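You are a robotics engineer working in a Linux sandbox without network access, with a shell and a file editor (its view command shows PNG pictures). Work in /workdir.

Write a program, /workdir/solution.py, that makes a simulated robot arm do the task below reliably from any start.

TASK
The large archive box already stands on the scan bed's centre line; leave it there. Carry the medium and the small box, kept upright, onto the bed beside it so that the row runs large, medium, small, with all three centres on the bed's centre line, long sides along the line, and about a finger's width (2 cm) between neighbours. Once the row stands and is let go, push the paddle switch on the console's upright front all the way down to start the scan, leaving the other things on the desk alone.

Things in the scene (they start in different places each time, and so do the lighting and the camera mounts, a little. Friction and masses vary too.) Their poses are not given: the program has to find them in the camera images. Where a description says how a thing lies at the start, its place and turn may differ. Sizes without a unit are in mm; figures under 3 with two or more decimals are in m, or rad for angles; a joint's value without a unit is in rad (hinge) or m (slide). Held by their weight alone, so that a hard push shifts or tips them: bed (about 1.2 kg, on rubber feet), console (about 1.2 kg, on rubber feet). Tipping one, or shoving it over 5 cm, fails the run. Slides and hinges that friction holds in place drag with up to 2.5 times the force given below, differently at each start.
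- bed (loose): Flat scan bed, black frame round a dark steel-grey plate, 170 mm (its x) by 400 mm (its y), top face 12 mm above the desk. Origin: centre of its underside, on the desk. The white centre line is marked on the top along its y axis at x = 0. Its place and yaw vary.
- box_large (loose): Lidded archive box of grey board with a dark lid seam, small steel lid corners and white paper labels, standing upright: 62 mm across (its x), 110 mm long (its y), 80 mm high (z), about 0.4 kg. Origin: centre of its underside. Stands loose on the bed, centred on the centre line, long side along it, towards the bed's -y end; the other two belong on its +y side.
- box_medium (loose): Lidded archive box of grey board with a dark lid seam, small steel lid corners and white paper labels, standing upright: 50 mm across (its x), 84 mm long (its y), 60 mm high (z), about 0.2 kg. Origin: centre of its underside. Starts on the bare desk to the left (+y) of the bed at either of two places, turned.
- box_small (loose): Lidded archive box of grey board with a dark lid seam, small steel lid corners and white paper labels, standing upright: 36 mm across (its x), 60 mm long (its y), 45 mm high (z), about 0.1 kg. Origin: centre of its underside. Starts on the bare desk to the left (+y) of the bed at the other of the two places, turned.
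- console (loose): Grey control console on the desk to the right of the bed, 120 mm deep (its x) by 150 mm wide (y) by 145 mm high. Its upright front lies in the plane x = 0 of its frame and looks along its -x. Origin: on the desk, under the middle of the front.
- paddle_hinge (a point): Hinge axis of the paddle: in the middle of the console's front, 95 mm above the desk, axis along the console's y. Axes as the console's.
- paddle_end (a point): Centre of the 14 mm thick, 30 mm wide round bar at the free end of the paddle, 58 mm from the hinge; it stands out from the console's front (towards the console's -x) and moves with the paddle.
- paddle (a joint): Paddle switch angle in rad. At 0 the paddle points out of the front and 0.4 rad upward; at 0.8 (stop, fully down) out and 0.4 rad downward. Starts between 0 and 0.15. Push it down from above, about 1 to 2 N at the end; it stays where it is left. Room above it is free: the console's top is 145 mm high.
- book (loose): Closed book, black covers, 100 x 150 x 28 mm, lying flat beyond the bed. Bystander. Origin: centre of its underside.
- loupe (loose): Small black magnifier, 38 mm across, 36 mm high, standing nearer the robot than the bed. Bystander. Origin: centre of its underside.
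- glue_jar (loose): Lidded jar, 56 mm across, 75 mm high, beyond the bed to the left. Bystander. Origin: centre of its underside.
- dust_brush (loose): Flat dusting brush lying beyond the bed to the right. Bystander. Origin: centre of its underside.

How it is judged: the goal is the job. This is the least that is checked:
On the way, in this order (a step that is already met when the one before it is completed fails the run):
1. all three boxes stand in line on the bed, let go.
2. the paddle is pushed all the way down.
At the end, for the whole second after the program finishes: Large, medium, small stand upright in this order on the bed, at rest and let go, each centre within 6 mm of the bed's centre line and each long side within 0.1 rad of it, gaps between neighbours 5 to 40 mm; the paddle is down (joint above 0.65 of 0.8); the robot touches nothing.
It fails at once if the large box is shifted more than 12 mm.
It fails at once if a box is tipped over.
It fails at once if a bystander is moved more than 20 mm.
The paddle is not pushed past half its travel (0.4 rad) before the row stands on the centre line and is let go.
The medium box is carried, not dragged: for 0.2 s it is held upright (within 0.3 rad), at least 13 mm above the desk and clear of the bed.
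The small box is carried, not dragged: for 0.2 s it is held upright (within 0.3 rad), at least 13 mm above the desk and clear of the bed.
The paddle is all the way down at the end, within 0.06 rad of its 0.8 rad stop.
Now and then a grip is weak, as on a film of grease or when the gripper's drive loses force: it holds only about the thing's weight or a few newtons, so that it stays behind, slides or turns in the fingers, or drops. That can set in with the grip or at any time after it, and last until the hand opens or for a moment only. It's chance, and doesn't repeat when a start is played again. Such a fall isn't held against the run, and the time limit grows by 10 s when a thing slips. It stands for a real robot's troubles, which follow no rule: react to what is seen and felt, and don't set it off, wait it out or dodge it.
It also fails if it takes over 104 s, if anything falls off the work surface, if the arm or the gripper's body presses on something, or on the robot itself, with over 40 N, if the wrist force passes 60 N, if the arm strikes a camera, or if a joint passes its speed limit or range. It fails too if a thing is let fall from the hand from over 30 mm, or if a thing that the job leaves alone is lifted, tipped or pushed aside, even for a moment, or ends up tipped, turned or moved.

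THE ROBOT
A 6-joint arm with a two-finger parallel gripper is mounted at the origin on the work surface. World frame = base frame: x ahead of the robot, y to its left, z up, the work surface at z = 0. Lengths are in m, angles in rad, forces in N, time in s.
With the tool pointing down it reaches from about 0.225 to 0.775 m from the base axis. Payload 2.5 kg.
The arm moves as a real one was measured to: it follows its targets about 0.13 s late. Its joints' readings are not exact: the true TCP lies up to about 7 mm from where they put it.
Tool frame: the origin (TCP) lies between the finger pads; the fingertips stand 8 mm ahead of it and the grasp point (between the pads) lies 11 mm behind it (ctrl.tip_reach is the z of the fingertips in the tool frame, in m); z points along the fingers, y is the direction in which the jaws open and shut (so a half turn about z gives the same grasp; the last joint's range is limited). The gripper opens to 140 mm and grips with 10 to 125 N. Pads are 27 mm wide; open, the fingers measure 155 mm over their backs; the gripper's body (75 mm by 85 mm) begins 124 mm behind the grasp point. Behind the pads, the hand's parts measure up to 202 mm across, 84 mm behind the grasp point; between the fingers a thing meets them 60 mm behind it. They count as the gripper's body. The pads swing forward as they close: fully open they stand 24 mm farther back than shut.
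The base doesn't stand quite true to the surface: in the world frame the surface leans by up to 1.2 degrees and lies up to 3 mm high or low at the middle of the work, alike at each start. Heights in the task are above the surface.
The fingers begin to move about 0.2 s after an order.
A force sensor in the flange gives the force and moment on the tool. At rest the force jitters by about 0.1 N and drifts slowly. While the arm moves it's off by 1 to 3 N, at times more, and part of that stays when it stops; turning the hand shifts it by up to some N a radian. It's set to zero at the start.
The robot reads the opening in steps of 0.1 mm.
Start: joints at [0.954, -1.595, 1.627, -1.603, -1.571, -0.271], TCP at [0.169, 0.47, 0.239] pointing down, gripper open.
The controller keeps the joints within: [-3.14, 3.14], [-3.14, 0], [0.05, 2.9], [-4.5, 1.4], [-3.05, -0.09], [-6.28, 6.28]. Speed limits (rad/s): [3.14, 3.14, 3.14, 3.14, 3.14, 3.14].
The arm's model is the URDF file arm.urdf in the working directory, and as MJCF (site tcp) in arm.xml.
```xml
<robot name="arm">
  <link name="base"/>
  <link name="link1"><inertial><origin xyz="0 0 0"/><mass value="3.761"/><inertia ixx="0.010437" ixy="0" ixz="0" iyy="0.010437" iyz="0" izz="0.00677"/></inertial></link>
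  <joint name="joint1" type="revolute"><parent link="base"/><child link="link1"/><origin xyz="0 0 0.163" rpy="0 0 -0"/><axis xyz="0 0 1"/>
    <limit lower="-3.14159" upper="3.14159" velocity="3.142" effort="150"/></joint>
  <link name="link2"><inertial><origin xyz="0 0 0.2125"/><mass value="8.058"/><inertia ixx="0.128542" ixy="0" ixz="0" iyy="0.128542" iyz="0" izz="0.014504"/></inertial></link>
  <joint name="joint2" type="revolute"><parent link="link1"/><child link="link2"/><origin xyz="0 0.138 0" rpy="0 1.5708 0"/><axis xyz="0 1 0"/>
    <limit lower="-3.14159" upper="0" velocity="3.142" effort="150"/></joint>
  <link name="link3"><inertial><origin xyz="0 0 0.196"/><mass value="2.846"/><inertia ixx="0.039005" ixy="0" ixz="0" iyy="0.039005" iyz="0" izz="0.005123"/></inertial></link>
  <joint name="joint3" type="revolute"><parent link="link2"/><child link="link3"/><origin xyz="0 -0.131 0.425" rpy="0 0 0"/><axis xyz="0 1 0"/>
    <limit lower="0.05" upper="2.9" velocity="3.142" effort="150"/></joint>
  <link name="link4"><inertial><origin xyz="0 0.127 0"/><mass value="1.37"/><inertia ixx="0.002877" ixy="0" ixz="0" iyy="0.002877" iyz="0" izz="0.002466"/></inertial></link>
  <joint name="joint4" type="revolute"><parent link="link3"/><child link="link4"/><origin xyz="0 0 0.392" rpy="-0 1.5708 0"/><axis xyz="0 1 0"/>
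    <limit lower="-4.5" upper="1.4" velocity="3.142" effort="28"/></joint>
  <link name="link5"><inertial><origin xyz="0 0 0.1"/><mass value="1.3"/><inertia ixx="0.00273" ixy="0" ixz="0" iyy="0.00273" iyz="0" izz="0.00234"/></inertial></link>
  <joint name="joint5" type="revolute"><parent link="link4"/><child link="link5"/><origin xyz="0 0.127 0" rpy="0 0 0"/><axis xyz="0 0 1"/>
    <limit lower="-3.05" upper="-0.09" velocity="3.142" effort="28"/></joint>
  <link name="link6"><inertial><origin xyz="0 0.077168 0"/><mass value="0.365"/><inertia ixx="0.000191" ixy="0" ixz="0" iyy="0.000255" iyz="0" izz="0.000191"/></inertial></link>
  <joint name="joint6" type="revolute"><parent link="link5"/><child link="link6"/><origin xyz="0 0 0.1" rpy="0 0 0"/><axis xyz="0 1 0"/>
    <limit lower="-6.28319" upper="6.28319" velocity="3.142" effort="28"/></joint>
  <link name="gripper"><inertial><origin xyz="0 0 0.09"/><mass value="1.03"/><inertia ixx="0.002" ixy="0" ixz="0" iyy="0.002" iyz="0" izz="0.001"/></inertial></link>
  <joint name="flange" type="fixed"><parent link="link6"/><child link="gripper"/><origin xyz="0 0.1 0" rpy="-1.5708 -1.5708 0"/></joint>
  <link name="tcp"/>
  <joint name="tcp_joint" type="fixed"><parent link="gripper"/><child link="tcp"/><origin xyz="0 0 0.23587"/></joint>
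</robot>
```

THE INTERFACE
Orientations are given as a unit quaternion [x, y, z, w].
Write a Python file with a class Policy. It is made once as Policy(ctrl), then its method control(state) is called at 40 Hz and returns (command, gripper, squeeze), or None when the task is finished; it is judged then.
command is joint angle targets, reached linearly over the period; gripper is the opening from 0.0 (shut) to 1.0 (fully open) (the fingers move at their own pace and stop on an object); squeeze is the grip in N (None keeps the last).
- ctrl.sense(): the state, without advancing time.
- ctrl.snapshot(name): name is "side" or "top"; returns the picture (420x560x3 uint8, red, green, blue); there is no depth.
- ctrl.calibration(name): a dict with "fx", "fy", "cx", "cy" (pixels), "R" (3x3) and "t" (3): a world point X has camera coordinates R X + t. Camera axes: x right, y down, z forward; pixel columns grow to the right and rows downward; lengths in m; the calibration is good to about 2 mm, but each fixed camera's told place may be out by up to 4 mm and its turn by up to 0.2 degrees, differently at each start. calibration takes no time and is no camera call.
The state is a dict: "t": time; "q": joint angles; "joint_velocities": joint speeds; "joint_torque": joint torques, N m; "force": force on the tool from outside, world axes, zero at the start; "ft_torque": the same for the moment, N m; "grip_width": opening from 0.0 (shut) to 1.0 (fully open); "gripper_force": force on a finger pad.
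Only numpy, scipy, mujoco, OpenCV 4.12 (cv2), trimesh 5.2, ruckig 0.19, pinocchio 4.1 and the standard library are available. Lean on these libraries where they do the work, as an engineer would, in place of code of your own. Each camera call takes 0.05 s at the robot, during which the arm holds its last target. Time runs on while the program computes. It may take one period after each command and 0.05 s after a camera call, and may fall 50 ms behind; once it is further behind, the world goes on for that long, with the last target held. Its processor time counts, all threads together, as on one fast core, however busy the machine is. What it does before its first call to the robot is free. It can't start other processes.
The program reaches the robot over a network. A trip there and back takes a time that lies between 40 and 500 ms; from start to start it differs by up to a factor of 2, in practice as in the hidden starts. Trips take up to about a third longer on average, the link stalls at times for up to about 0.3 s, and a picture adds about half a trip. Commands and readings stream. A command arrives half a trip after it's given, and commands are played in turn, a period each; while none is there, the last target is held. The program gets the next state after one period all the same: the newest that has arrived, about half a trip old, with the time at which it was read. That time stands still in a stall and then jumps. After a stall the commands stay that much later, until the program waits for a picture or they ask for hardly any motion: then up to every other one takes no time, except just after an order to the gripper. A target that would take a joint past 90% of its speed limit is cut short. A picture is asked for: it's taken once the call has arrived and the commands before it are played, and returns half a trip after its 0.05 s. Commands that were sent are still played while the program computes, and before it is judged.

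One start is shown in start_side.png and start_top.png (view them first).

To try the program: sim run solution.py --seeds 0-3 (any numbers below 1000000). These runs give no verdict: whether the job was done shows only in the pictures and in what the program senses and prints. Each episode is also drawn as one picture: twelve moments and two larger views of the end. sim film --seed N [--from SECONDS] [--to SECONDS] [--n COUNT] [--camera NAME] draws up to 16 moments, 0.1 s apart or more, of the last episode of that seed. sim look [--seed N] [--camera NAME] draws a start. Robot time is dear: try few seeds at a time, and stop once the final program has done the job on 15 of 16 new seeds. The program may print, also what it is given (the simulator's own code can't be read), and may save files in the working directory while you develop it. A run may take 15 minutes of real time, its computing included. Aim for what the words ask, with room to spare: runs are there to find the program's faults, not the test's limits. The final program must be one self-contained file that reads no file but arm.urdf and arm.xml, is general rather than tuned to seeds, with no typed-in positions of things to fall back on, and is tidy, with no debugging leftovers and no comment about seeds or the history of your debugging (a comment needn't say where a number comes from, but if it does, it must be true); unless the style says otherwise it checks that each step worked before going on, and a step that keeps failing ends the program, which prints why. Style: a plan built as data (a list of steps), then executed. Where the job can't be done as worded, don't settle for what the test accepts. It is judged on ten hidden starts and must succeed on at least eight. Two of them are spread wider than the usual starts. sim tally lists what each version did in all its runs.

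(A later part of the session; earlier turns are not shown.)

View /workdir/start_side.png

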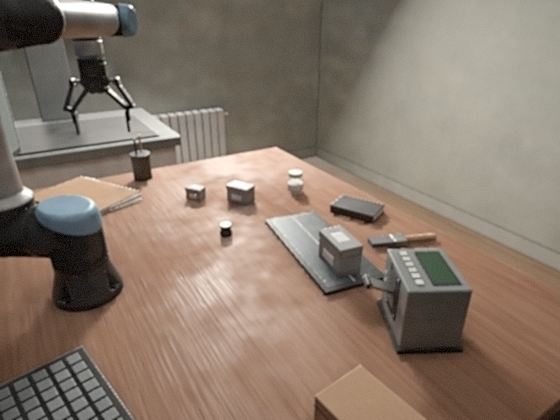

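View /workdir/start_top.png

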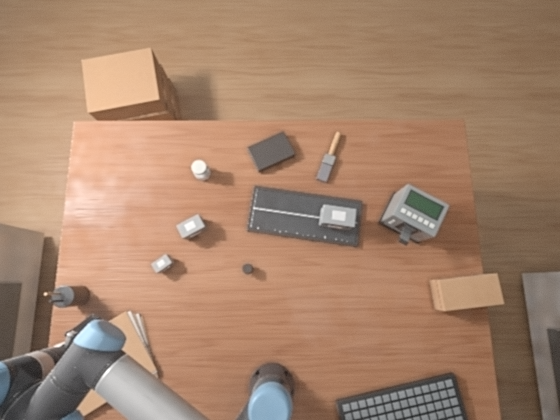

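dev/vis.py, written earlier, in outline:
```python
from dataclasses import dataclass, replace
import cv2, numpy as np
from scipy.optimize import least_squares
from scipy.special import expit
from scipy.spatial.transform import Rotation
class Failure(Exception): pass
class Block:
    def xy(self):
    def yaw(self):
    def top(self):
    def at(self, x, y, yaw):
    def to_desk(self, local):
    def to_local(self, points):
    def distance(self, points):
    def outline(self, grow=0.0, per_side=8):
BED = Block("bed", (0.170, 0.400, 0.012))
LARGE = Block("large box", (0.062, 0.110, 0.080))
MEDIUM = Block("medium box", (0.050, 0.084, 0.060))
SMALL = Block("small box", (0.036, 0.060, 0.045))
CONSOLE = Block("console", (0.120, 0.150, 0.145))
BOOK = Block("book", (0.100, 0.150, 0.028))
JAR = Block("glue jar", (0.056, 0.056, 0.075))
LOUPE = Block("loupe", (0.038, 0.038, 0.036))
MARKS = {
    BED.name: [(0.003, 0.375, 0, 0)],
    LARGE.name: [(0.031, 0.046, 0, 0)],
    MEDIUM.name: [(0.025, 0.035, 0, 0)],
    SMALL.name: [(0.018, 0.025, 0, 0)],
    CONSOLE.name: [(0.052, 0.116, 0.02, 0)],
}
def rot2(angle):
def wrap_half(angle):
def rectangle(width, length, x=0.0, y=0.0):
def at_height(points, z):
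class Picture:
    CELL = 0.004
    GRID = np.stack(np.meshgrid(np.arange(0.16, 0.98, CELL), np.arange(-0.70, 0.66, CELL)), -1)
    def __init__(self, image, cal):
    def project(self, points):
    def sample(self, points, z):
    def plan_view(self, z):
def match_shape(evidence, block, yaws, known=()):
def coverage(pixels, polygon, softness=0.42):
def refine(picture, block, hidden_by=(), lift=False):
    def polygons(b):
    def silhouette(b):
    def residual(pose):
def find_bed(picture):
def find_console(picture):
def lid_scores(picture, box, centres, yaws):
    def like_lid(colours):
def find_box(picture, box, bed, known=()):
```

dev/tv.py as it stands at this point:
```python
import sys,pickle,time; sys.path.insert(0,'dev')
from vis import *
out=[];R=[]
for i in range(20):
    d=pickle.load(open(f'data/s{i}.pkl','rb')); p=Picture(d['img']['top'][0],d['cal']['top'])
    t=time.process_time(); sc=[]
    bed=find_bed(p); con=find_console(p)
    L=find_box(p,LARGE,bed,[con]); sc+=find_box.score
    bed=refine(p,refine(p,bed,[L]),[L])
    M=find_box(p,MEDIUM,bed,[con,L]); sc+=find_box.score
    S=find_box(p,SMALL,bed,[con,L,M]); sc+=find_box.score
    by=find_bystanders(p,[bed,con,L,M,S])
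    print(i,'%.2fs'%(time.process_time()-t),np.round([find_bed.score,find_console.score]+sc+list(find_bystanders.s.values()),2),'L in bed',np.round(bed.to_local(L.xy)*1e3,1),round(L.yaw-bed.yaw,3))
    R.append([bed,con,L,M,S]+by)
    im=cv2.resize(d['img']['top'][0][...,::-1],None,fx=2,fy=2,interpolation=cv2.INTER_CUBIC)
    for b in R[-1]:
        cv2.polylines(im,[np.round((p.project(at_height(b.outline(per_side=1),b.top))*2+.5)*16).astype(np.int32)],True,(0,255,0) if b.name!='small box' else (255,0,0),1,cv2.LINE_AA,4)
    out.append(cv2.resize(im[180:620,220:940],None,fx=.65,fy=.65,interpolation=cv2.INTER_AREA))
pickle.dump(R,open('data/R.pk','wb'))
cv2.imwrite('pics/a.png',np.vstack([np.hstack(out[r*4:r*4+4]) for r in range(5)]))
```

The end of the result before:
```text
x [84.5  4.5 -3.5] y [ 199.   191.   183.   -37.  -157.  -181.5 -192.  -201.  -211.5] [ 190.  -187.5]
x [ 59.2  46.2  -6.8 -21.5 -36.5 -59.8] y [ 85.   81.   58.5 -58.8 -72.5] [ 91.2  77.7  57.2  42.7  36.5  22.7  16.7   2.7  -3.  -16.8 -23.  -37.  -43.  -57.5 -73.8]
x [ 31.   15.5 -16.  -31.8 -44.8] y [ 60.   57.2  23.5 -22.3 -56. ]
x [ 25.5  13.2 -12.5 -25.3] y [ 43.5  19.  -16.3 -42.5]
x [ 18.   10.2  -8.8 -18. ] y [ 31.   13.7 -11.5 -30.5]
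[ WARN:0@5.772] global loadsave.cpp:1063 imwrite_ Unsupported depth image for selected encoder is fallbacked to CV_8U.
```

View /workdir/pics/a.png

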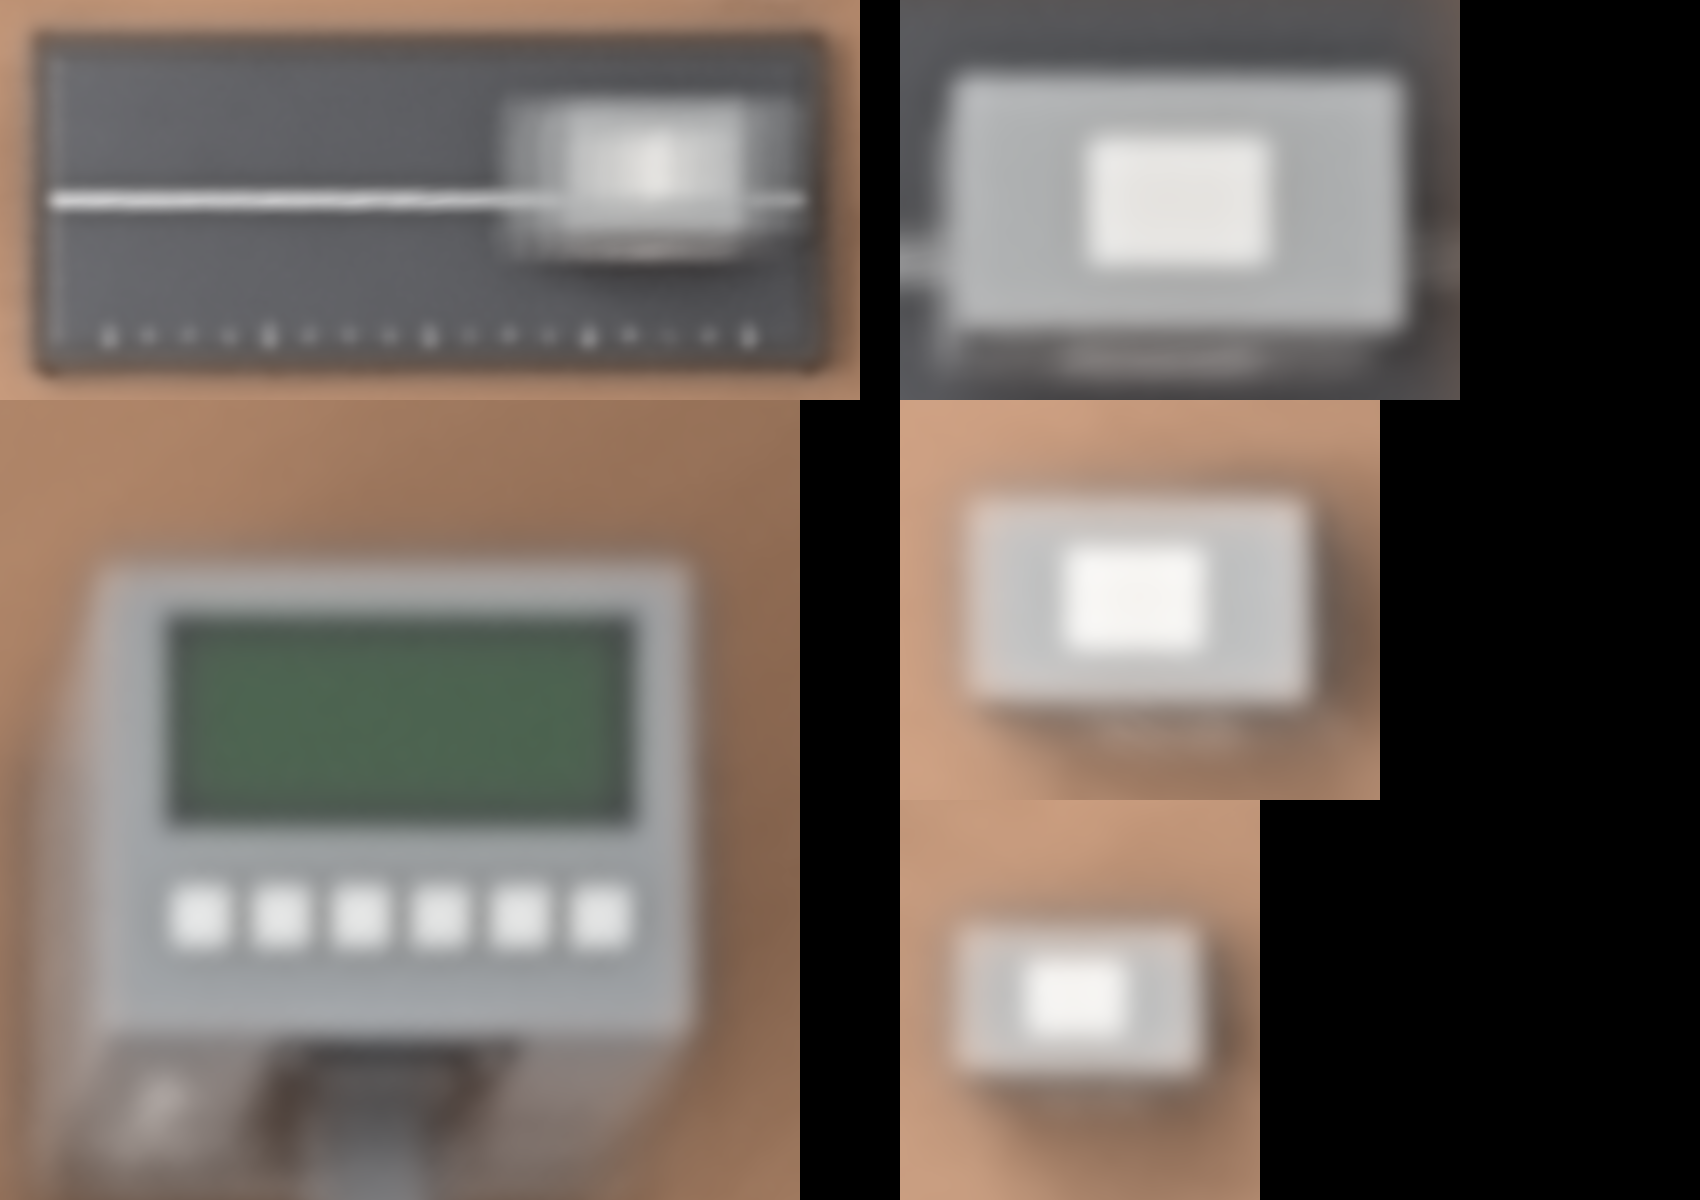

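```bash
cd /workdir; cat > dev/plane.py <<'E'
import sys,pickle; sys.path.insert(0,'dev')
from vis import *
R=pickle.load(open('data/R.pk','rb'))
rows=[]
for i in range(20):
    d=pickle.load(open(f'data/s{i}.pkl','rb')); T=Picture(d['img']['top'][0],d['cal']['top']); S=Picture(d['img']['side'][0],d['cal']['side'])
    o=[]
    for k,b in enumerate(R[i][:5]):
        hid=[R[i][1],R[i][2]] if k==0 else [R[i][1]] if k==2 else []
        s=b
        for _ in range(4): s=refine(S,s,hid)
        a=np.r_[b.xy,b.top]-T.eye; c=np.r_[s.xy,s.top]-S.eye
        u=np.linalg.lstsq(np.c_[a,-c],S.eye-T.eye,rcond=None)[0]
        p1=T.eye+u[0]*a;p2=S.eye+u[1]*c
        rows.append([i,k,*p1[:2],(p1[2]+p2[2])/2-b.top,(p1-p2)[0]])
        o.append(np.round([rows[-1][4]*1e3,rows[-1][5]*1e3],1))
    print(i,*o)
r=np.array(rows); A=np.c_[np.ones(len(r)),r[:,2]-.5,r[:,3]]
f=least_squares(lambda p:(A@p-r[:,4])*1e3,[0,0,0],loss='soft_l1'); print(f.x,np.std(f.fun))
for k in range(5):
    m=r[:,1]==k; print(k,r[m,2:4].min(0),r[m,2:4].max(0),np.median(r[m,4]),np.median(f.fun[m]))
print([np.round(x[1].yaw,2) for x in R],[np.round(x[0].yaw,2) for x in R],[np.round(x[3].yaw,2) for x in R])
print(np.round([x[3].distance(x[4].outline()).min() for x in R],3))
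E
python dev/plane.py | sed 's/np.float64//g'
```

```text
0 [-5.4  2.2] [-10.8   1.7] [-6.1  2.3] [1.5 3.4] [-0.1  2.6]
1 [-11.1  -7.6] [-14.1  -5.4] [-12.5  -5.4] [-3.7 -6.9] [-2.9 -7.8]
2 [0.6 2.6] [-4.8  3.3] [-0.8  4.1] [3.9 3.9] [3.7 4.6]
3 [-1.6  0.4] [-5.7  2.9] [-4.4  2.6] [-1.1  0.1] [-2.5 -0.7]
4 [-1.8 -0.2] [ 6.3 -0.6] [-4.6 -0.1] [0.4 1.5] [4.4 1.4]
5 [-0.9 -1.3] [-6. -2.] [-2.6 -0.8] [7.9 1.3] [4.2 0.7]
6 [ 3.3 -1.7] [-2.4  0.3] [ 1.6 -0.6] [ 7.9 -2.3] [ 5.9 -2.1]
7 [-0.1  2.4] [-6.2  2.5] [-2.1  2.8] [3.  3.7] [5.3 3.4]
8 [-6.2 -0.3] [-10.1  -0.1] [-7.5  0.3] [-2.8  1. ] [-4.7  0.3]
9 [-2.  -1.1] [-9.7  4.7] [-6.3  6.7] [-0.3  9.2] [-1.5  9.3]
10 [9.6 5.2] [-4.   1.1] [0.9 1.7] [6.7 4.1] [9.6 3.9]
11 [ 1.7 -4.7] [-3.4 -3.2] [-0.3 -3.3] [ 6.8 -3.7] [ 6.3 -3.7]
12 [-2.9  4.1] [-6.5  2.3] [-3.7  4.8] [4.2 9. ] [3.8 8.2]
13 [4.4 6.7] [-7.1  1.9] [-4.3  3.8] [1.2 3.8] [3.4 3.9]
14 [-4.8 -1.6] [-9.9 -0.9] [-7.  -0.6] [ 0.1 -2.1] [-1.3 -1.6]
15 [-4.7 -0.4] [-8.9  0.8] [-7.   1.4] [-2.9 -0.2] [ 3.3 -1.3]
16 [ 1.  -0.5] [-3.5 -0.7] [-0.9 -1. ] [7.3 1.7] [6.3 1.8]
17 [-2.9 -4. ] [-9.  -3.7] [-4.7 -4.2] [ 0.9 -3.3] [ 4.2 -2.5]
18 [2.8 0.4] [-5.4 -0.1] [-0.   0.9] [4.5 1.5] [9.6 2.1]
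19 [-2.9 -1.9] [-9.1 -1.3] [-3.4 -0.7] [3.9 1.8] [4.2 0.7]
[-0.00099052 -0.00540244  0.01445649] 3.536617262807148
0 [ 0.46162136 -0.14586096] [0.68351566 0.08520112] -0.0016763340200428196 -0.580758173582228
1 [ 0.42661524 -0.52269338] [ 0.67156463 -0.30195384] -0.006360040220779406 -0.7793876921478072
2 [ 0.45958376 -0.26842391] [ 0.66807446 -0.01553558] -0.004019444946560105 0.36953707356820087
3 [0.38757898 0.16420724] [0.62856502 0.42826932] 0.0022035071086867336 0.9075172151657349
4 [0.33127354 0.19197335] [0.6623654  0.39375415] 0.003998109960777221 0.011967922183994867
[(-0.89), (-0.68), (-0.75), (-0.9), (-0.59), (-0.65), (-0.61), (-0.8), (-0.78), (-0.67), (-0.8), (-0.46), (-0.6), (-0.79), (-0.69), (-0.75), (-0.47), (-0.83), (-0.84), (-0.88)] [(-0.2), (-0.06), (-0.17), (0.03), (-0.17), (-0.09), (-0.05), (-0.11), (-0.05), (0.06), (-0.15), (-0.19), (-0.13), (-0.1), (0.06), (-0.18), (-0.07), (-0.06), (-0.17), (-0.18)] [(-0.78), (0.42), (-0.64), (0.41), (-0.29), (-0.3), (0.33), (-0.14), (-0.1), (0.29), (-0.23), (0.47), (0.27), (0.74), (-0.43), (0.57), (0.49), (-0.02), (-0.03), (-0.25)]
[0.098 0.093 0.1   0.053 0.148 0.183 0.037 0.198 0.063 0.076 0.134 0.193
 0.095 0.12  0.063 0.212 0.062 0.126 0.127 0.036]
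```

```bash
cd /workdir; cat > dev/touch.py <<'E'
import numpy as np, mujoco, pickle, sys
from scipy.spatial.transform import Rotation
from ruckig import InputParameter, Ruckig, Trajectory
DT=.025
class Policy:
    def __init__(s,ctrl):
        s.c=ctrl; s.m=mujoco.MjModel.from_xml_path('arm.xml'); s.d=mujoco.MjData(s.m)
        s.st=ctrl.sense(); s.q=s.st['q'].copy(); s.g=0.; s.log=[]; s.run=s.main(); s.tag=''
        s.key=int(ctrl.calibration('top')['t'][0]*1e6%1e6)
    def fk(s,q):
        s.d.qpos[:]=q; mujoco.mj_kinematics(s.m,s.d); R=s.d.site_xmat[0].reshape(3,3)
        return s.d.site_xpos[0]+.008*R[:,2],R.copy()
    def ik(s,p,yaw):
        c,n=np.cos(yaw),np.sin(yaw); Rt=np.array([[-n,c,0],[c,n,0],[0,0,-1]]).T; q=s.q.copy(); J=np.zeros((6,6))
        for _ in range(60):
            x,R=s.fk(q); e=np.r_[p-x,Rotation.from_matrix(Rt@R.T).as_rotvec()]
            if np.abs(e).max()<1e-6: break
            mujoco.mj_comPos(s.m,s.d); mujoco.mj_jac(s.m,s.d,J[:3],J[3:],x,s.m.site_bodyid[0])
            dq=np.linalg.solve(J,e); q+=dq*min(1,.3/np.abs(dq).max())
        return q
    def jm(s,q):
        i=InputParameter(6); i.current_position=s.q; i.target_position=q; i.max_velocity=[1.5]*6; i.max_acceleration=[3]*6; i.max_jerk=[15]*6
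        t=Trajectory(6); Ruckig(6).calculate(i,t)
        for k in np.arange(DT,t.duration+DT,DT):
            s.q=np.array(t.at_time(min(k,t.duration))[0]); yield
    def wait(s,T):
        for _ in range(int(T/DT)): yield
    def main(s):
        print(s.fk(s.q))
        for x,y in((.62,.42),(.3,.2),(.3,-.25),(.72,-.32) if s.key==983070 else (.70,-.25)):
            s.tag='move'
            yield from s.jm(s.ik(np.array([x,y,.2]),0.))
            yield from s.jm(s.ik(np.array([x,y,.014+.0145*y]),0.))
            s.tag='settle'; yield from s.wait(.8)
            f0=s.st['force'].copy(); z=.014+.0145*y; s.tag='down'
            while z>-.025 and s.st['force'][2]-f0[2]<3:
                z-=.004*DT; s.q=s.ik(np.array([x,y,z]),0.); yield
            print(x,y,'contact',s.fk(s.st['q'])[0].round(4),'cmd',round(z,4))
            s.tag='hold'; yield from s.wait(.6)
            print('  hold',s.fk(s.st['q'])[0].round(4),(s.st['force']-f0).round(1))
            s.tag='move'; yield from s.jm(s.ik(np.array([x,y,.2]),0.))
        pickle.dump(s.log,open('data/touch_%d.pk'%s.key,'wb'))
    def control(s,st):
        s.st=st
        try: next(s.run)
        except StopIteration: return None
        s.log.append((s.tag,st['t'],s.fk(s.q)[0],s.fk(st['q'])[0],st['force'],st['grip_width'],st['gripper_force']))
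        return s.q,s.g,20
E
python - <<'E'
import sys,pickle; sys.path.insert(0,'dev')
from vis import *
R=pickle.load(open('data/R.pk','rb'))
for i in range(20): print(i,[round(min(b.distance(np.array(p)) for b in R[i]),2) for p in ((.62,.42),(.3,.2),(.3,-.25),(.72,-.32),(.7,-.25))])
E
```

```text
0 [np.float64(0.0), np.float64(0.15), np.float64(0.06), np.float64(0.19), np.float64(0.16)]
1 [np.float64(0.02), np.float64(0.18), np.float64(0.2), np.float64(0.06), np.float64(0.03)]
2 [np.float64(0.1), np.float64(0.15), np.float64(0.21), np.float64(0.03), np.float64(0.07)]
3 [np.float64(0.12), np.float64(0.08), np.float64(0.09), np.float64(0.18), np.float64(0.15)]
4 [np.float64(0.16), np.float64(0.13), np.float64(0.15), np.float64(0.11), np.float64(0.08)]
5 [np.float64(0.13), np.float64(0.19), np.float64(0.18), np.float64(0.08), np.float64(0.05)]
6 [np.float64(0.08), np.float64(0.09), np.float64(0.09), np.float64(0.2), np.float64(0.17)]
7 [np.float64(0.08), np.float64(0.11), np.float64(0.15), np.float64(0.11), np.float64(0.08)]
8 [np.float64(0.09), np.float64(0.2), np.float64(0.17), np.float64(0.09), np.float64(0.06)]
9 [np.float64(0.13), np.float64(0.15), np.float64(0.12), np.float64(0.13), np.float64(0.11)]
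10 [np.float64(0.08), np.float64(0.16), np.float64(0.15), np.float64(0.12), np.float64(0.12)]
11 [np.float64(0.02), np.float64(0.09), np.float64(0.11), np.float64(0.11), np.float64(0.12)]
12 [np.float64(0.07), np.float64(0.13), np.float64(0.15), np.float64(0.12), np.float64(0.08)]
13 [np.float64(0.08), np.float64(0.08), np.float64(0.13), np.float64(0.18), np.float64(0.13)]
14 [np.float64(0.09), np.float64(0.1), np.float64(0.26), np.float64(0.05), np.float64(0.0)]
15 [np.float64(0.15), np.float64(0.15), np.float64(0.1), np.float64(0.16), np.float64(0.13)]
16 [np.float64(0.11), np.float64(0.15), np.float64(0.16), np.float64(0.08), np.float64(0.08)]
17 [np.float64(0.1), np.float64(0.15), np.float64(0.24), np.float64(0.07), np.float64(0.0)]
18 [np.float64(0.09), np.float64(0.22), np.float64(0.28), np.float64(-0.01), np.float64(-0.02)]
19 [np.float64(0.11), np.float64(0.11), np.float64(0.22), np.float64(0.08), np.float64(0.03)]
```

```bash
cd /workdir; sim run dev/touch.py --seeds 9-10; sim run dev/touch.py --seeds 15; ls data pics
```

```text
seed 9: stopped at 14.04 s: the force at the wrist passed 60 N (14.04 s)
  peaks (forces smoothed over 0.04 s; joint_speed as a share of its limit): {'wrist_N': 60.73, 'joint_speed': 0.46}
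  printed:
    (array([0.16946418, 0.47040342, 0.2311914 ]), array([[ 3.38934991e-01,  9.40809796e-01,  7.16891716e-06],
           [ 9.40809796e-01, -3.38934991e-01, -2.30970116e-05],
           [-1.93000979e-05,  1.45729729e-05, -1.00000000e+00]]))
    0.62 0.42 contact [0.62   0.42   0.0099] cmd 0.0084
      hold [0.6202 0.42   0.0097] [-6.3 -4.3 13.9]
    0.3 0.2 contact [0.3001 0.2    0.0075] cmd 0.0057
seed 10: stopped at 14.40 s: the force at the wrist passed 60 N (14.4 s)
  peaks (forces smoothed over 0.04 s; joint_speed as a share of its limit): {'wrist_N': 60.76, 'joint_speed': 0.46}
  printed:
    (array([0.16946652, 0.47041099, 0.23118574]), array([[ 3.38934991e-01,  9.40809796e-01, -1.93488706e-05],
           [ 9.40809795e-01, -3.38934991e-01, -1.89957346e-05],
           [-2.44293825e-05, -1.17652879e-05, -1.00000000e+00]]))
    0.62 0.42 contact [0.62   0.42   0.0099] cmd 0.0072
      hold [0.6202 0.4201 0.0095] [-11.5  -6.6  24.8]
    0.3 0.2 contact [0.3    0.2    0.0076] cmd 0.0054
seed 9 drawn, picture: /workdir/pics/film_24_9.png
seed 10 drawn, picture: /workdir/pics/film_24_10.png
2 run
seed 15: stopped at 14.18 s: the force at the wrist passed 60 N (14.18 s)
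  peaks (forces smoothed over 0.04 s; joint_speed as a share of its limit): {'wrist_N': 60.51, 'joint_speed': 0.47}
  printed:
    (array([0.16947744, 0.47040926, 0.23119272]), array([[ 3.38957571e-01,  9.40801661e-01,  4.32585142e-06],
           [ 9.40801661e-01, -3.38957571e-01, -6.36636988e-06],
           [-4.52321127e-06,  6.22769747e-06, -1.00000000e+00]]))
    0.62 0.42 contact [0.62   0.42   0.0099] cmd 0.0078
      hold [0.6202 0.4201 0.0096] [-9.  -5.  19.9]
    0.3 0.2 contact [0.3    0.2    0.0076] cmd 0.0059
seed 15 drawn, picture: /workdir/pics/film_25_15.png
1 run
data:
R.pk
s0.pkl
s1.pkl
s10.pkl
s11.pkl
s12.pkl
s13.pkl
s14.pkl
s15.pkl
s16.pkl
s17.pkl
s18.pkl
s19.pkl
s2.pkl
s3.pkl
s4.pkl
s5.pkl
s6.pkl
s7.pkl
s8.pkl
s9.pkl

pics:
a.png
b.png
film_24_10.png
film_24_9.png
film_25_15.png
look_1.png
m_side.png
m_top.png
```

```bash
cd /workdir; python - <<'E'
s=open('dev/touch.py').read()
s=s.replace("((.62,.42),(.3,.2),(.3,-.25),(.72,-.32) if s.key==983070 else (.70,-.25))","((.3,-.25),(.70,-.25),(.36,.42),(.74,.14))")
s=s.replace(".014+.0145*y",".010+.0145*y").replace("z-=.004*DT","z-=.001*DT").replace("f0[2]<3","f0[2]<2")
s=s.replace("""            s.tag='hold'; yield from s.wait(.6)
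""","")
open('dev/touch.py','w').write(s)
import sys,pickle; sys.path.insert(0,'dev')
from vis import *
R=pickle.load(open('data/R.pk','rb'))
for i in (3,9,13,6): print(i,np.round([min(b.distance(np.array(p)) for b in R[i]) for p in ((.3,-.25),(.70,-.25),(.36,.42),(.74,.14))],2))
E
```

View /workdir/pics/film_24_9.png

```text
3 [0.09 0.15 0.07 0.02]
9 [0.12 0.11 0.18 0.07]
13 [0.13 0.13 0.09 0.07]
6 [0.09 0.17 0.1  0.06]
```

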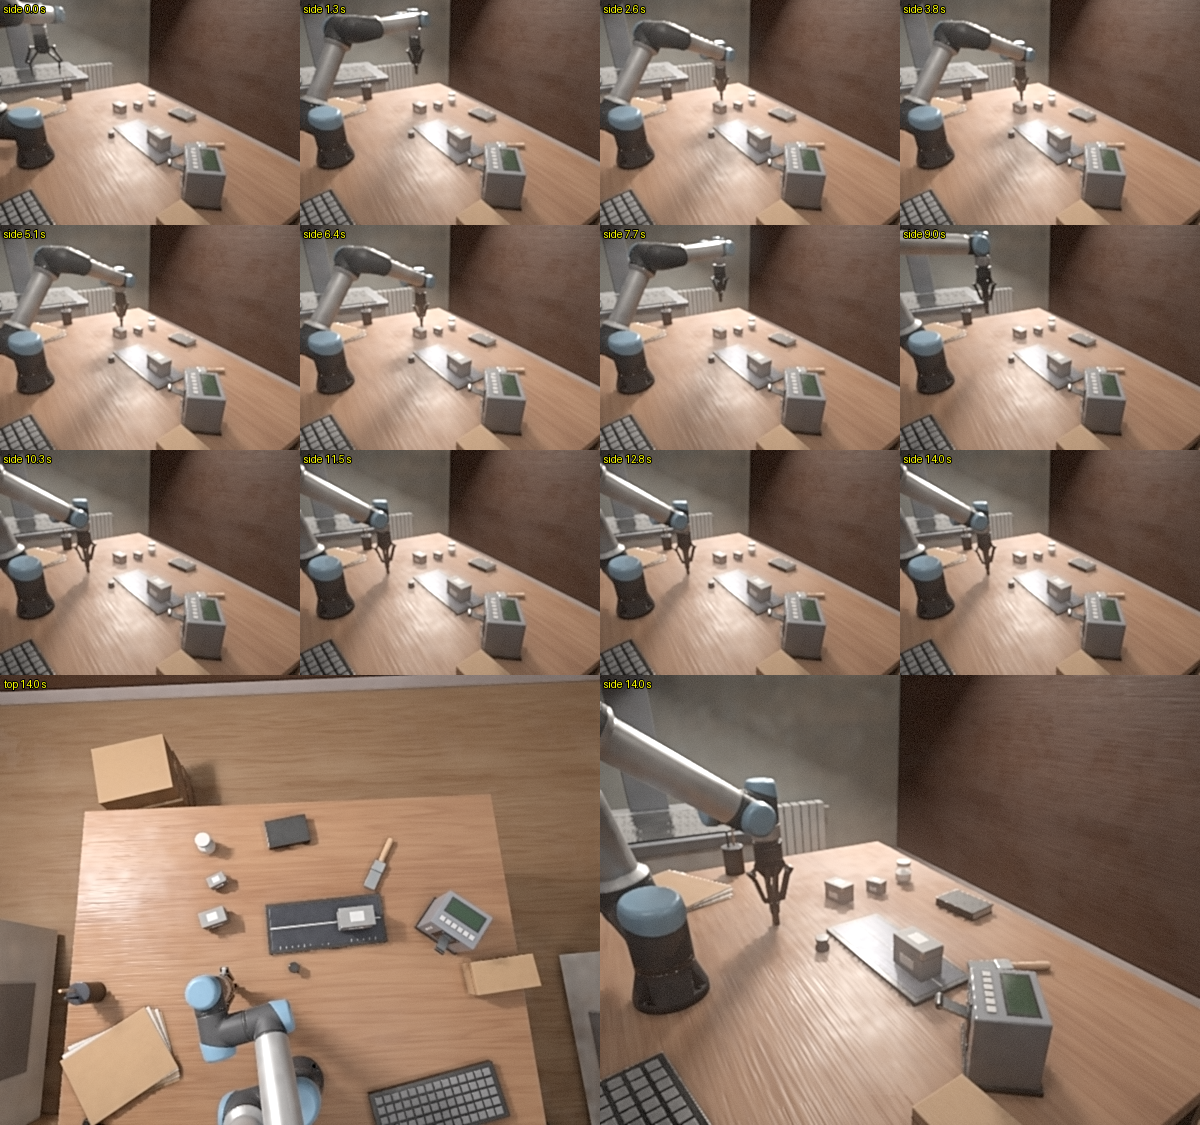

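```bash
cd /workdir; sim run dev/touch.py --seeds 13; python - <<'E'
import pickle,glob,numpy as np
L=pickle.load(open(glob.glob('data/touch*')[0],'rb'))
np.set_printoptions(suppress=True,linewidth=200)
for l in L[:330:4]: print(l[0],round(l[1],3),(l[2]*1e3).round(1),(l[3]*1e3).round(1),l[4].round(2),round(l[5],3),round(l[6],1))
E
```

```text
seed 13: ran (46.72 s)
  peaks (forces smoothed over 0.04 s; joint_speed as a share of its limit): {'wrist_N': 12.09, 'joint_speed': 0.47}
  printed:
    (array([0.16946932, 0.47040781, 0.23118682]), array([[ 3.38934991e-01,  9.40809796e-01, -2.61809098e-06],
           [ 9.40809796e-01, -3.38934991e-01, -1.61530224e-05],
           [-1.60842844e-05,  3.01169888e-06, -1.00000000e+00]]))
    0.3 -0.25 contact [ 0.3   -0.25   0.001] cmd 0.0006
      hold [ 0.3   -0.25   0.001] [0.  0.5 2.8]
    0.7 -0.25 contact [ 0.7    -0.25   -0.0011] cmd -0.0016
      hold [ 0.7    -0.25   -0.0011] [0.1 0.  2.8]
    0.36 0.42 contact [0.36   0.42   0.0114] cmd 0.0109
      hold [0.36   0.42   0.0114] [-0.9 -1.4  2.2]
    0.74 0.14 contact [0.74   0.14   0.0044] cmd 0.0038
      hold [0.74   0.14   0.0044] [-0.9 -0.9  2.5]
seed 13 drawn, picture: /workdir/pics/film_26_13.png
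1 run
move 0.0 [169.5 470.4 231.2] [169.5 470.4 231.2] [0. 0. 0.] 1.0 0.0
move 0.0 [170.9 468.3 231.2] [169.5 470.4 231.2] [0. 0. 0.] 1.0 0.0
move 0.075 [178.7 459.9 230.6] [169.5 470.4 231.2] [-0.23  0.17 -0.02] 1.0 0.0
move 0.133 [198.9 445.6 229.7] [169.5 470.4 231.2] [ 0.21  0.24 -0.02] 1.0 0.0
move 0.275 [231.  423.7 228.7] [169.7 470.2 231.2] [-0.02  0.19  0.32] 1.0 0.0
move 0.35 [270.8 392.8 227.6] [170.6 468.8 231.2] [ 0.    1.28 -0.18] 0.984 0.0
move 0.408 [310.8 354.8 226.4] [173.  465.8 231. ] [-0.95  1.36  0.61] 0.885 0.0
move 0.575 [346.  312.5 225.2] [198.3 446.7 229.8] [-1.68  2.37 -0.22] 0.588 0.0
move 0.65 [375.6 267.  223.9] [220.  431.8 229.1] [-0.94  1.45 -0.12] 0.454 0.0
move 0.717 [399.4 218.9 222.6] [243.8 414.7 228.4] [0.31 2.09 1.14] 0.334 0.0
move 0.85 [417.2 168.9 221.1] [292.1 373.8 227. ] [1.24 0.54 0.48] 0.096 0.0
move 0.975 [428.8 117.9 219.6] [336.  325.6 225.6] [0.01 0.16 2.02] 0.0 0.0
move 1.042 [434.3  66.5 218. ] [357.3 296.6 224.7] [3.09 0.85 0.83] 0.0 0.0
move 1.158 [433.8  15.4 216.4] [383.6 252.5 223.5] [0.26 1.37 0.89] 0.0 0.0
move 1.275 [427.3 -34.6 214.6] [406.8 200.3 222. ] [0.33 1.74 0.14] 0.0 0.0
move 1.383 [415.3 -82.8 212.8] [423.1 146.4 220.4] [ 1.36  2.25 -1.32] 0.0 0.0
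move 1.475 [ 397.9 -128.7  211. ] [431.5  99.5 219. ] [ 1.79 -0.42 -0.65] 0.0 0.0
move 1.558 [ 375.6 -171.5  209. ] [434.7  56.7 217.7] [ 0.72  0.28 -0.13] 0.0 0.0
move 1.683 [ 351.  -207.5  207. ] [431.7  -6.7 215.6] [ 1.91 -0.65  0.62] 0.0 0.0
move 1.725 [ 328.6 -232.4  204.9] [428.7 -27.4 214.8] [ 2.85 -0.6   1.41] 0.0 0.0
move 1.883 [ 312.1 -245.9  202.7] [ 408.3 -103.3  212. ] [-0.55 -1.29  1.07] 0.0 0.0
move 1.975 [ 302.7 -249.8  200.7] [ 390.6 -144.3  210.2] [ 2.11 -2.91 -0.14] 0.0 0.0
move 2.083 [ 300. -250.  200.] [ 365.4 -187.4  208.1] [ 2.22 -2.22  0.92] 0.0 0.0
move 2.167 [ 300.  -250.   199.8] [ 345.7 -213.6  206.4] [ 0.36 -2.11  0.46] 0.0 0.0
move 2.267 [ 300.  -250.   193.7] [ 325.1 -235.   204.2] [ 0.61 -3.05 -0.18] 0.0 0.0
move 2.375 [ 299.7 -249.6  174.9] [ 309.7 -246.2  202. ] [-0.04 -1.36 -0.62] 0.0 0.0
move 2.467 [ 300.1 -250.1  149.1] [ 303.  -249.   200.6] [ 0.41 -0.53 -0.41] 0.0 0.0
move 2.567 [ 303.  -255.2  123.3] [ 300.7 -249.8  200. ] [0.91 0.71 0.75] 0.0 0.0
move 2.658 [ 307.5 -262.9   99.4] [ 300.2 -250.1  196.7] [ 0.79 -0.28  1.97] 0.0 0.0
move 2.783 [ 310.8 -268.7   76.4] [ 300.1 -250.1  179.6] [ 0.6  -0.51  2.41] 0.0 0.0
move 2.883 [ 310.6 -268.3   52.6] [ 300.5 -250.8  156.5] [ 0.09 -0.93  1.16] 0.0 0.0
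move 2.983 [ 306.2 -260.8   29.1] [ 302.7 -254.7  131.2] [ 0.79  0.05 -0.4 ] 0.0 0.0
move 3.075 [ 301.6 -252.8   12.2] [ 306.2 -260.7  108.8] [ 0.71 -0.81 -0.52] 0.0 0.0
move 3.15 [ 300.1 -250.1    6.6] [ 308.9 -265.4   91.2] [-0.95  0.23  1.67] 0.0 0.0
settle 3.275 [ 300.  -250.     6.4] [ 310.5 -268.1   61.7] [ 0.56 -1.16  1.77] 0.0 0.0
settle 3.375 [ 300.  -250.     6.4] [ 307.6 -263.1   38.3] [ 1.04 -0.79 -0.89] 0.0 0.0
settle 3.467 [ 300.  -250.     6.4] [ 303.7 -256.3   20.6] [ 0.18  0.68 -0.47] 0.0 0.0
settle 3.575 [ 300.  -250.     6.4] [ 300.8 -251.4    9.8] [ 0.89 -0.25 -0.86] 0.0 0.0
settle 3.667 [ 300.  -250.     6.4] [ 300.2 -250.3    7.2] [ 1.48 -0.01  0.36] 0.0 0.0
settle 3.775 [ 300.  -250.     6.4] [ 300.  -250.     6.5] [ 0.77 -0.26  0.25] 0.0 0.0
settle 3.867 [ 300.  -250.     6.4] [ 300.  -250.     6.4] [ 0.59 -0.57  0.1 ] 0.0 0.0
settle 3.967 [ 300.  -250.     6.4] [ 300.  -250.     6.4] [ 1.   -0.47  0.27] 0.0 0.0
down 4.075 [ 300.  -250.     6.4] [ 300.  -250.     6.4] [ 0.92 -0.68  0.14] 0.0 0.0
down 4.175 [ 300.  -250.     6.3] [ 300.  -250.     6.4] [ 0.8  -0.57  0.18] 0.0 0.0
down 4.283 [ 300.  -250.     6.2] [ 300.  -250.     6.4] [ 0.83 -0.51  0.38] 0.0 0.0
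down 4.383 [ 300.  -250.     6.1] [ 300.  -250.     6.4] [ 0.98 -0.81  0.26] 0.0 0.0
down 4.475 [ 300. -250.    6.] [ 300.  -250.     6.4] [ 1.06 -0.79  0.29] 0.0 0.0
down 4.575 [ 300.  -250.     5.9] [ 300.  -250.     6.3] [ 0.99 -0.35  0.54] 0.0 0.0
down 4.667 [ 300.  -250.     5.8] [ 300.  -250.     6.2] [ 0.63 -0.62  0.17] 0.0 0.0
down 4.767 [ 300.  -250.     5.7] [ 300.  -250.     6.1] [ 0.78 -0.48  0.41] 0.0 0.0
down 4.842 [ 300.  -250.     5.6] [ 300. -250.    6.] [ 0.72 -0.42  0.29] 0.0 0.0
down 4.967 [ 300.  -250.     5.5] [ 300.  -250.     5.9] [ 0.87 -0.26  0.37] 0.0 0.0
down 5.067 [ 300.  -250.     5.4] [ 300.  -250.     5.8] [ 0.38 -0.18  0.03] 0.0 0.0
down 5.158 [ 300.  -250.     5.3] [ 300.  -250.     5.7] [ 0.8  -0.35  0.36] 0.0 0.0
down 5.275 [ 300.  -250.     5.2] [ 300.  -250.     5.6] [0.8  0.11 0.48] 0.0 0.0
down 5.375 [ 300.  -250.     5.1] [ 300.  -250.     5.5] [ 0.8  -0.15  0.54] 0.0 0.0
down 5.45 [ 300. -250.    5.] [ 300.  -250.     5.4] [ 0.51 -0.11  0.43] 0.0 0.0
down 5.583 [ 300.  -250.     4.9] [ 300.  -250.     5.3] [ 0.59 -0.26  0.47] 0.0 0.0
down 5.667 [ 300.  -250.     4.8] [ 300.  -250.     5.2] [ 0.8  -0.29  0.27] 0.0 0.0
down 5.758 [ 300.  -250.     4.7] [ 300.  -250.     5.1] [ 0.96 -0.23  0.42] 0.0 0.0
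down 5.883 [ 300.  -250.     4.6] [ 300. -250.    5.] [1.04 0.02 0.72] 0.0 0.0
down 5.983 [ 300.  -250.     4.5] [ 300.  -250.     4.9] [0.54 0.35 0.52] 0.0 0.0
down 6.042 [ 300.  -250.     4.4] [ 300.  -250.     4.8] [ 0.94 -0.14  0.45] 0.0 0.0
down 6.158 [ 300.  -250.     4.3] [ 300.  -250.     4.7] [ 0.84 -0.14  0.54] 0.0 0.0
down 6.242 [ 300.  -250.     4.2] [ 300.  -250.     4.6] [0.55 0.19 0.64] 0.0 0.0
down 6.375 [ 300.  -250.     4.1] [ 300.  -250.     4.5] [0.56 0.21 1.16] 0.0 0.0
down 6.483 [ 300. -250.    4.] [ 300.  -250.     4.4] [0.73 0.31 1.06] 0.0 0.0
down 6.558 [ 300.  -250.     3.9] [ 300.  -250.     4.3] [0.76 0.28 1.07] 0.0 0.0
down 6.642 [ 300.  -250.     3.8] [ 300.  -250.     4.2] [0.69 0.23 0.64] 0.0 0.0
down 6.717 [ 300.  -250.     3.7] [ 300.  -250.     4.1] [ 0.37 -0.07  0.39] 0.0 0.0
down 6.783 [ 300.  -250.     3.6] [ 300.  -250.     4.1] [0.44 0.04 0.58] 0.0 0.0
down 6.967 [ 300.  -250.     3.5] [ 300.  -250.     3.9] [ 0.28 -0.34  0.58] 0.0 0.0
down 7.067 [ 300.  -250.     3.4] [ 300.  -250.     3.8] [ 0.43 -0.26  0.59] 0.0 0.0
down 7.183 [ 300.  -250.     3.3] [ 300.  -250.     3.7] [ 0.74 -0.35  0.36] 0.0 0.0
down 7.275 [ 300.  -250.     3.2] [ 300.  -250.     3.6] [ 0.92 -0.37  0.57] 0.0 0.0
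down 7.35 [ 300.  -250.     3.1] [ 300.  -250.     3.5] [ 0.77 -0.2   0.59] 0.0 0.0
down 7.417 [ 300. -250.    3.] [ 300.  -250.     3.4] [ 0.76 -0.37  0.75] 0.0 0.0
down 7.567 [ 300.  -250.     2.9] [ 300.  -250.     3.3] [ 0.75 -0.22  0.81] 0.0 0.0
down 7.642 [ 300.  -250.     2.8] [ 300.  -250.     3.2] [ 0.78 -0.68  0.76] 0.0 0.0
down 7.767 [ 300.  -250.     2.7] [ 300.  -250.     3.1] [ 1.08 -0.32  0.45] 0.0 0.0
down 7.842 [ 300.  -250.     2.6] [ 300. -250.    3.] [1.17 0.13 0.61] 0.0 0.0
down 7.958 [ 300.  -250.     2.5] [ 300.  -250.     2.9] [ 0.8 -0.2  1.1] 0.0 0.0
down 8.067 [ 300.  -250.     2.4] [ 300.  -250.     2.8] [ 0.79 -0.36  0.48] 0.0 0.0
```

```bash
cd /workdir; python - <<'E'
import sys,pickle; sys.path.insert(0,'dev')
from vis import *
R=pickle.load(open('data/R.pk','rb'))
o=[]
for i in (1,9,11,12):
    d=pickle.load(open(f'data/s{i}.pkl','rb')); p=Picture(d['img']['top'][0],d['cal']['top'])
    b=find_box(p,SMALL,R[i][0],R[i][1:5]); print(b,find_box.score)
    u,v=p.project(np.r_[b.xy,b.top]).astype(int); o.append(cv2.resize(d['img']['top'][0][v-30:v+30,u-30:u+30,::-1],None,fx=6,fy=6))
cv2.imwrite('pics/a.png',np.hstack(o))
A=np.array([[.62,.42,9.95],[.3,.2,7.6],[.3,-.25,1.05],[.7,-.25,-1.05],[.36,.42,11.45],[.74,.14,4.45]]);M=np.c_[np.ones(6),A[:,0]-.5,A[:,1]]
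x=np.linalg.lstsq(M,A[:,2],rcond=None)[0];print(x,M@x-A[:,2])
E
```

View /workdir/pics/a.png

```text
Block(name='small box', size=(0.036, 0.06, 0.045), pose=(np.float64(0.5290000000000004), np.float64(-0.5809999999999998), np.float64(0.9162978572970228)), base=0.0) (np.float32(0.76079166), np.float32(0.42309922))
Block(name='small box', size=(0.036, 0.06, 0.045), pose=(np.float64(0.42100000000000026), np.float64(-0.5759999999999998), np.float64(0.9162978572970228)), base=0.0) (np.float32(0.7638557), np.float32(0.3246803))
Block(name='small box', size=(0.036, 0.06, 0.045), pose=(np.float64(0.4890000000000003), np.float64(-0.46499999999999975), np.float64(0.9162978572970228)), base=0.0) (np.float32(0.6885653), np.float32(0.42023134))
Block(name='small box', size=(0.036, 0.06, 0.045), pose=(np.float64(0.5330000000000004), np.float64(-0.5329999999999998), np.float64(1.0471975511965974)), base=0.0) (np.float32(0.7704488), np.float32(0.4325186))
[ 3.8079327  -5.31232528 15.74801517] [-0.16537996  0.42000079 -0.11660604 -0.14153615 -0.28417539  0.28769675]
/workdir/dev/vis.py:171: RuntimeWarning: Mean of empty slice.
  offset = pixels - pixels.mean(0)
numpy/_core/_methods.py:136: RuntimeWarning: invalid value encountered in divide
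  ret = um.true_divide(
numpy/_core/_methods.py:222: RuntimeWarning: Degrees of freedom <= 0 for slice
  ret = _var(a, axis=axis, dtype=dtype, out=out, ddof=ddof,
numpy/_core/_methods.py:180: RuntimeWarning: invalid value encountered in divide
  arrmean = um.true_divide(arrmean, div, out=arrmean,
numpy/_core/_methods.py:211: RuntimeWarning: invalid value encountered in divide
  ret = um.true_divide(
numpy/_core/fromnumeric.py:3860: RuntimeWarning: Mean of empty slice.
  return _methods._mean(a, axis=axis, dtype=dtype,
numpy/_core/_methods.py:144: RuntimeWarning: invalid value encountered in scalar divide
  ret = ret.dtype.type(ret / rcount)
```

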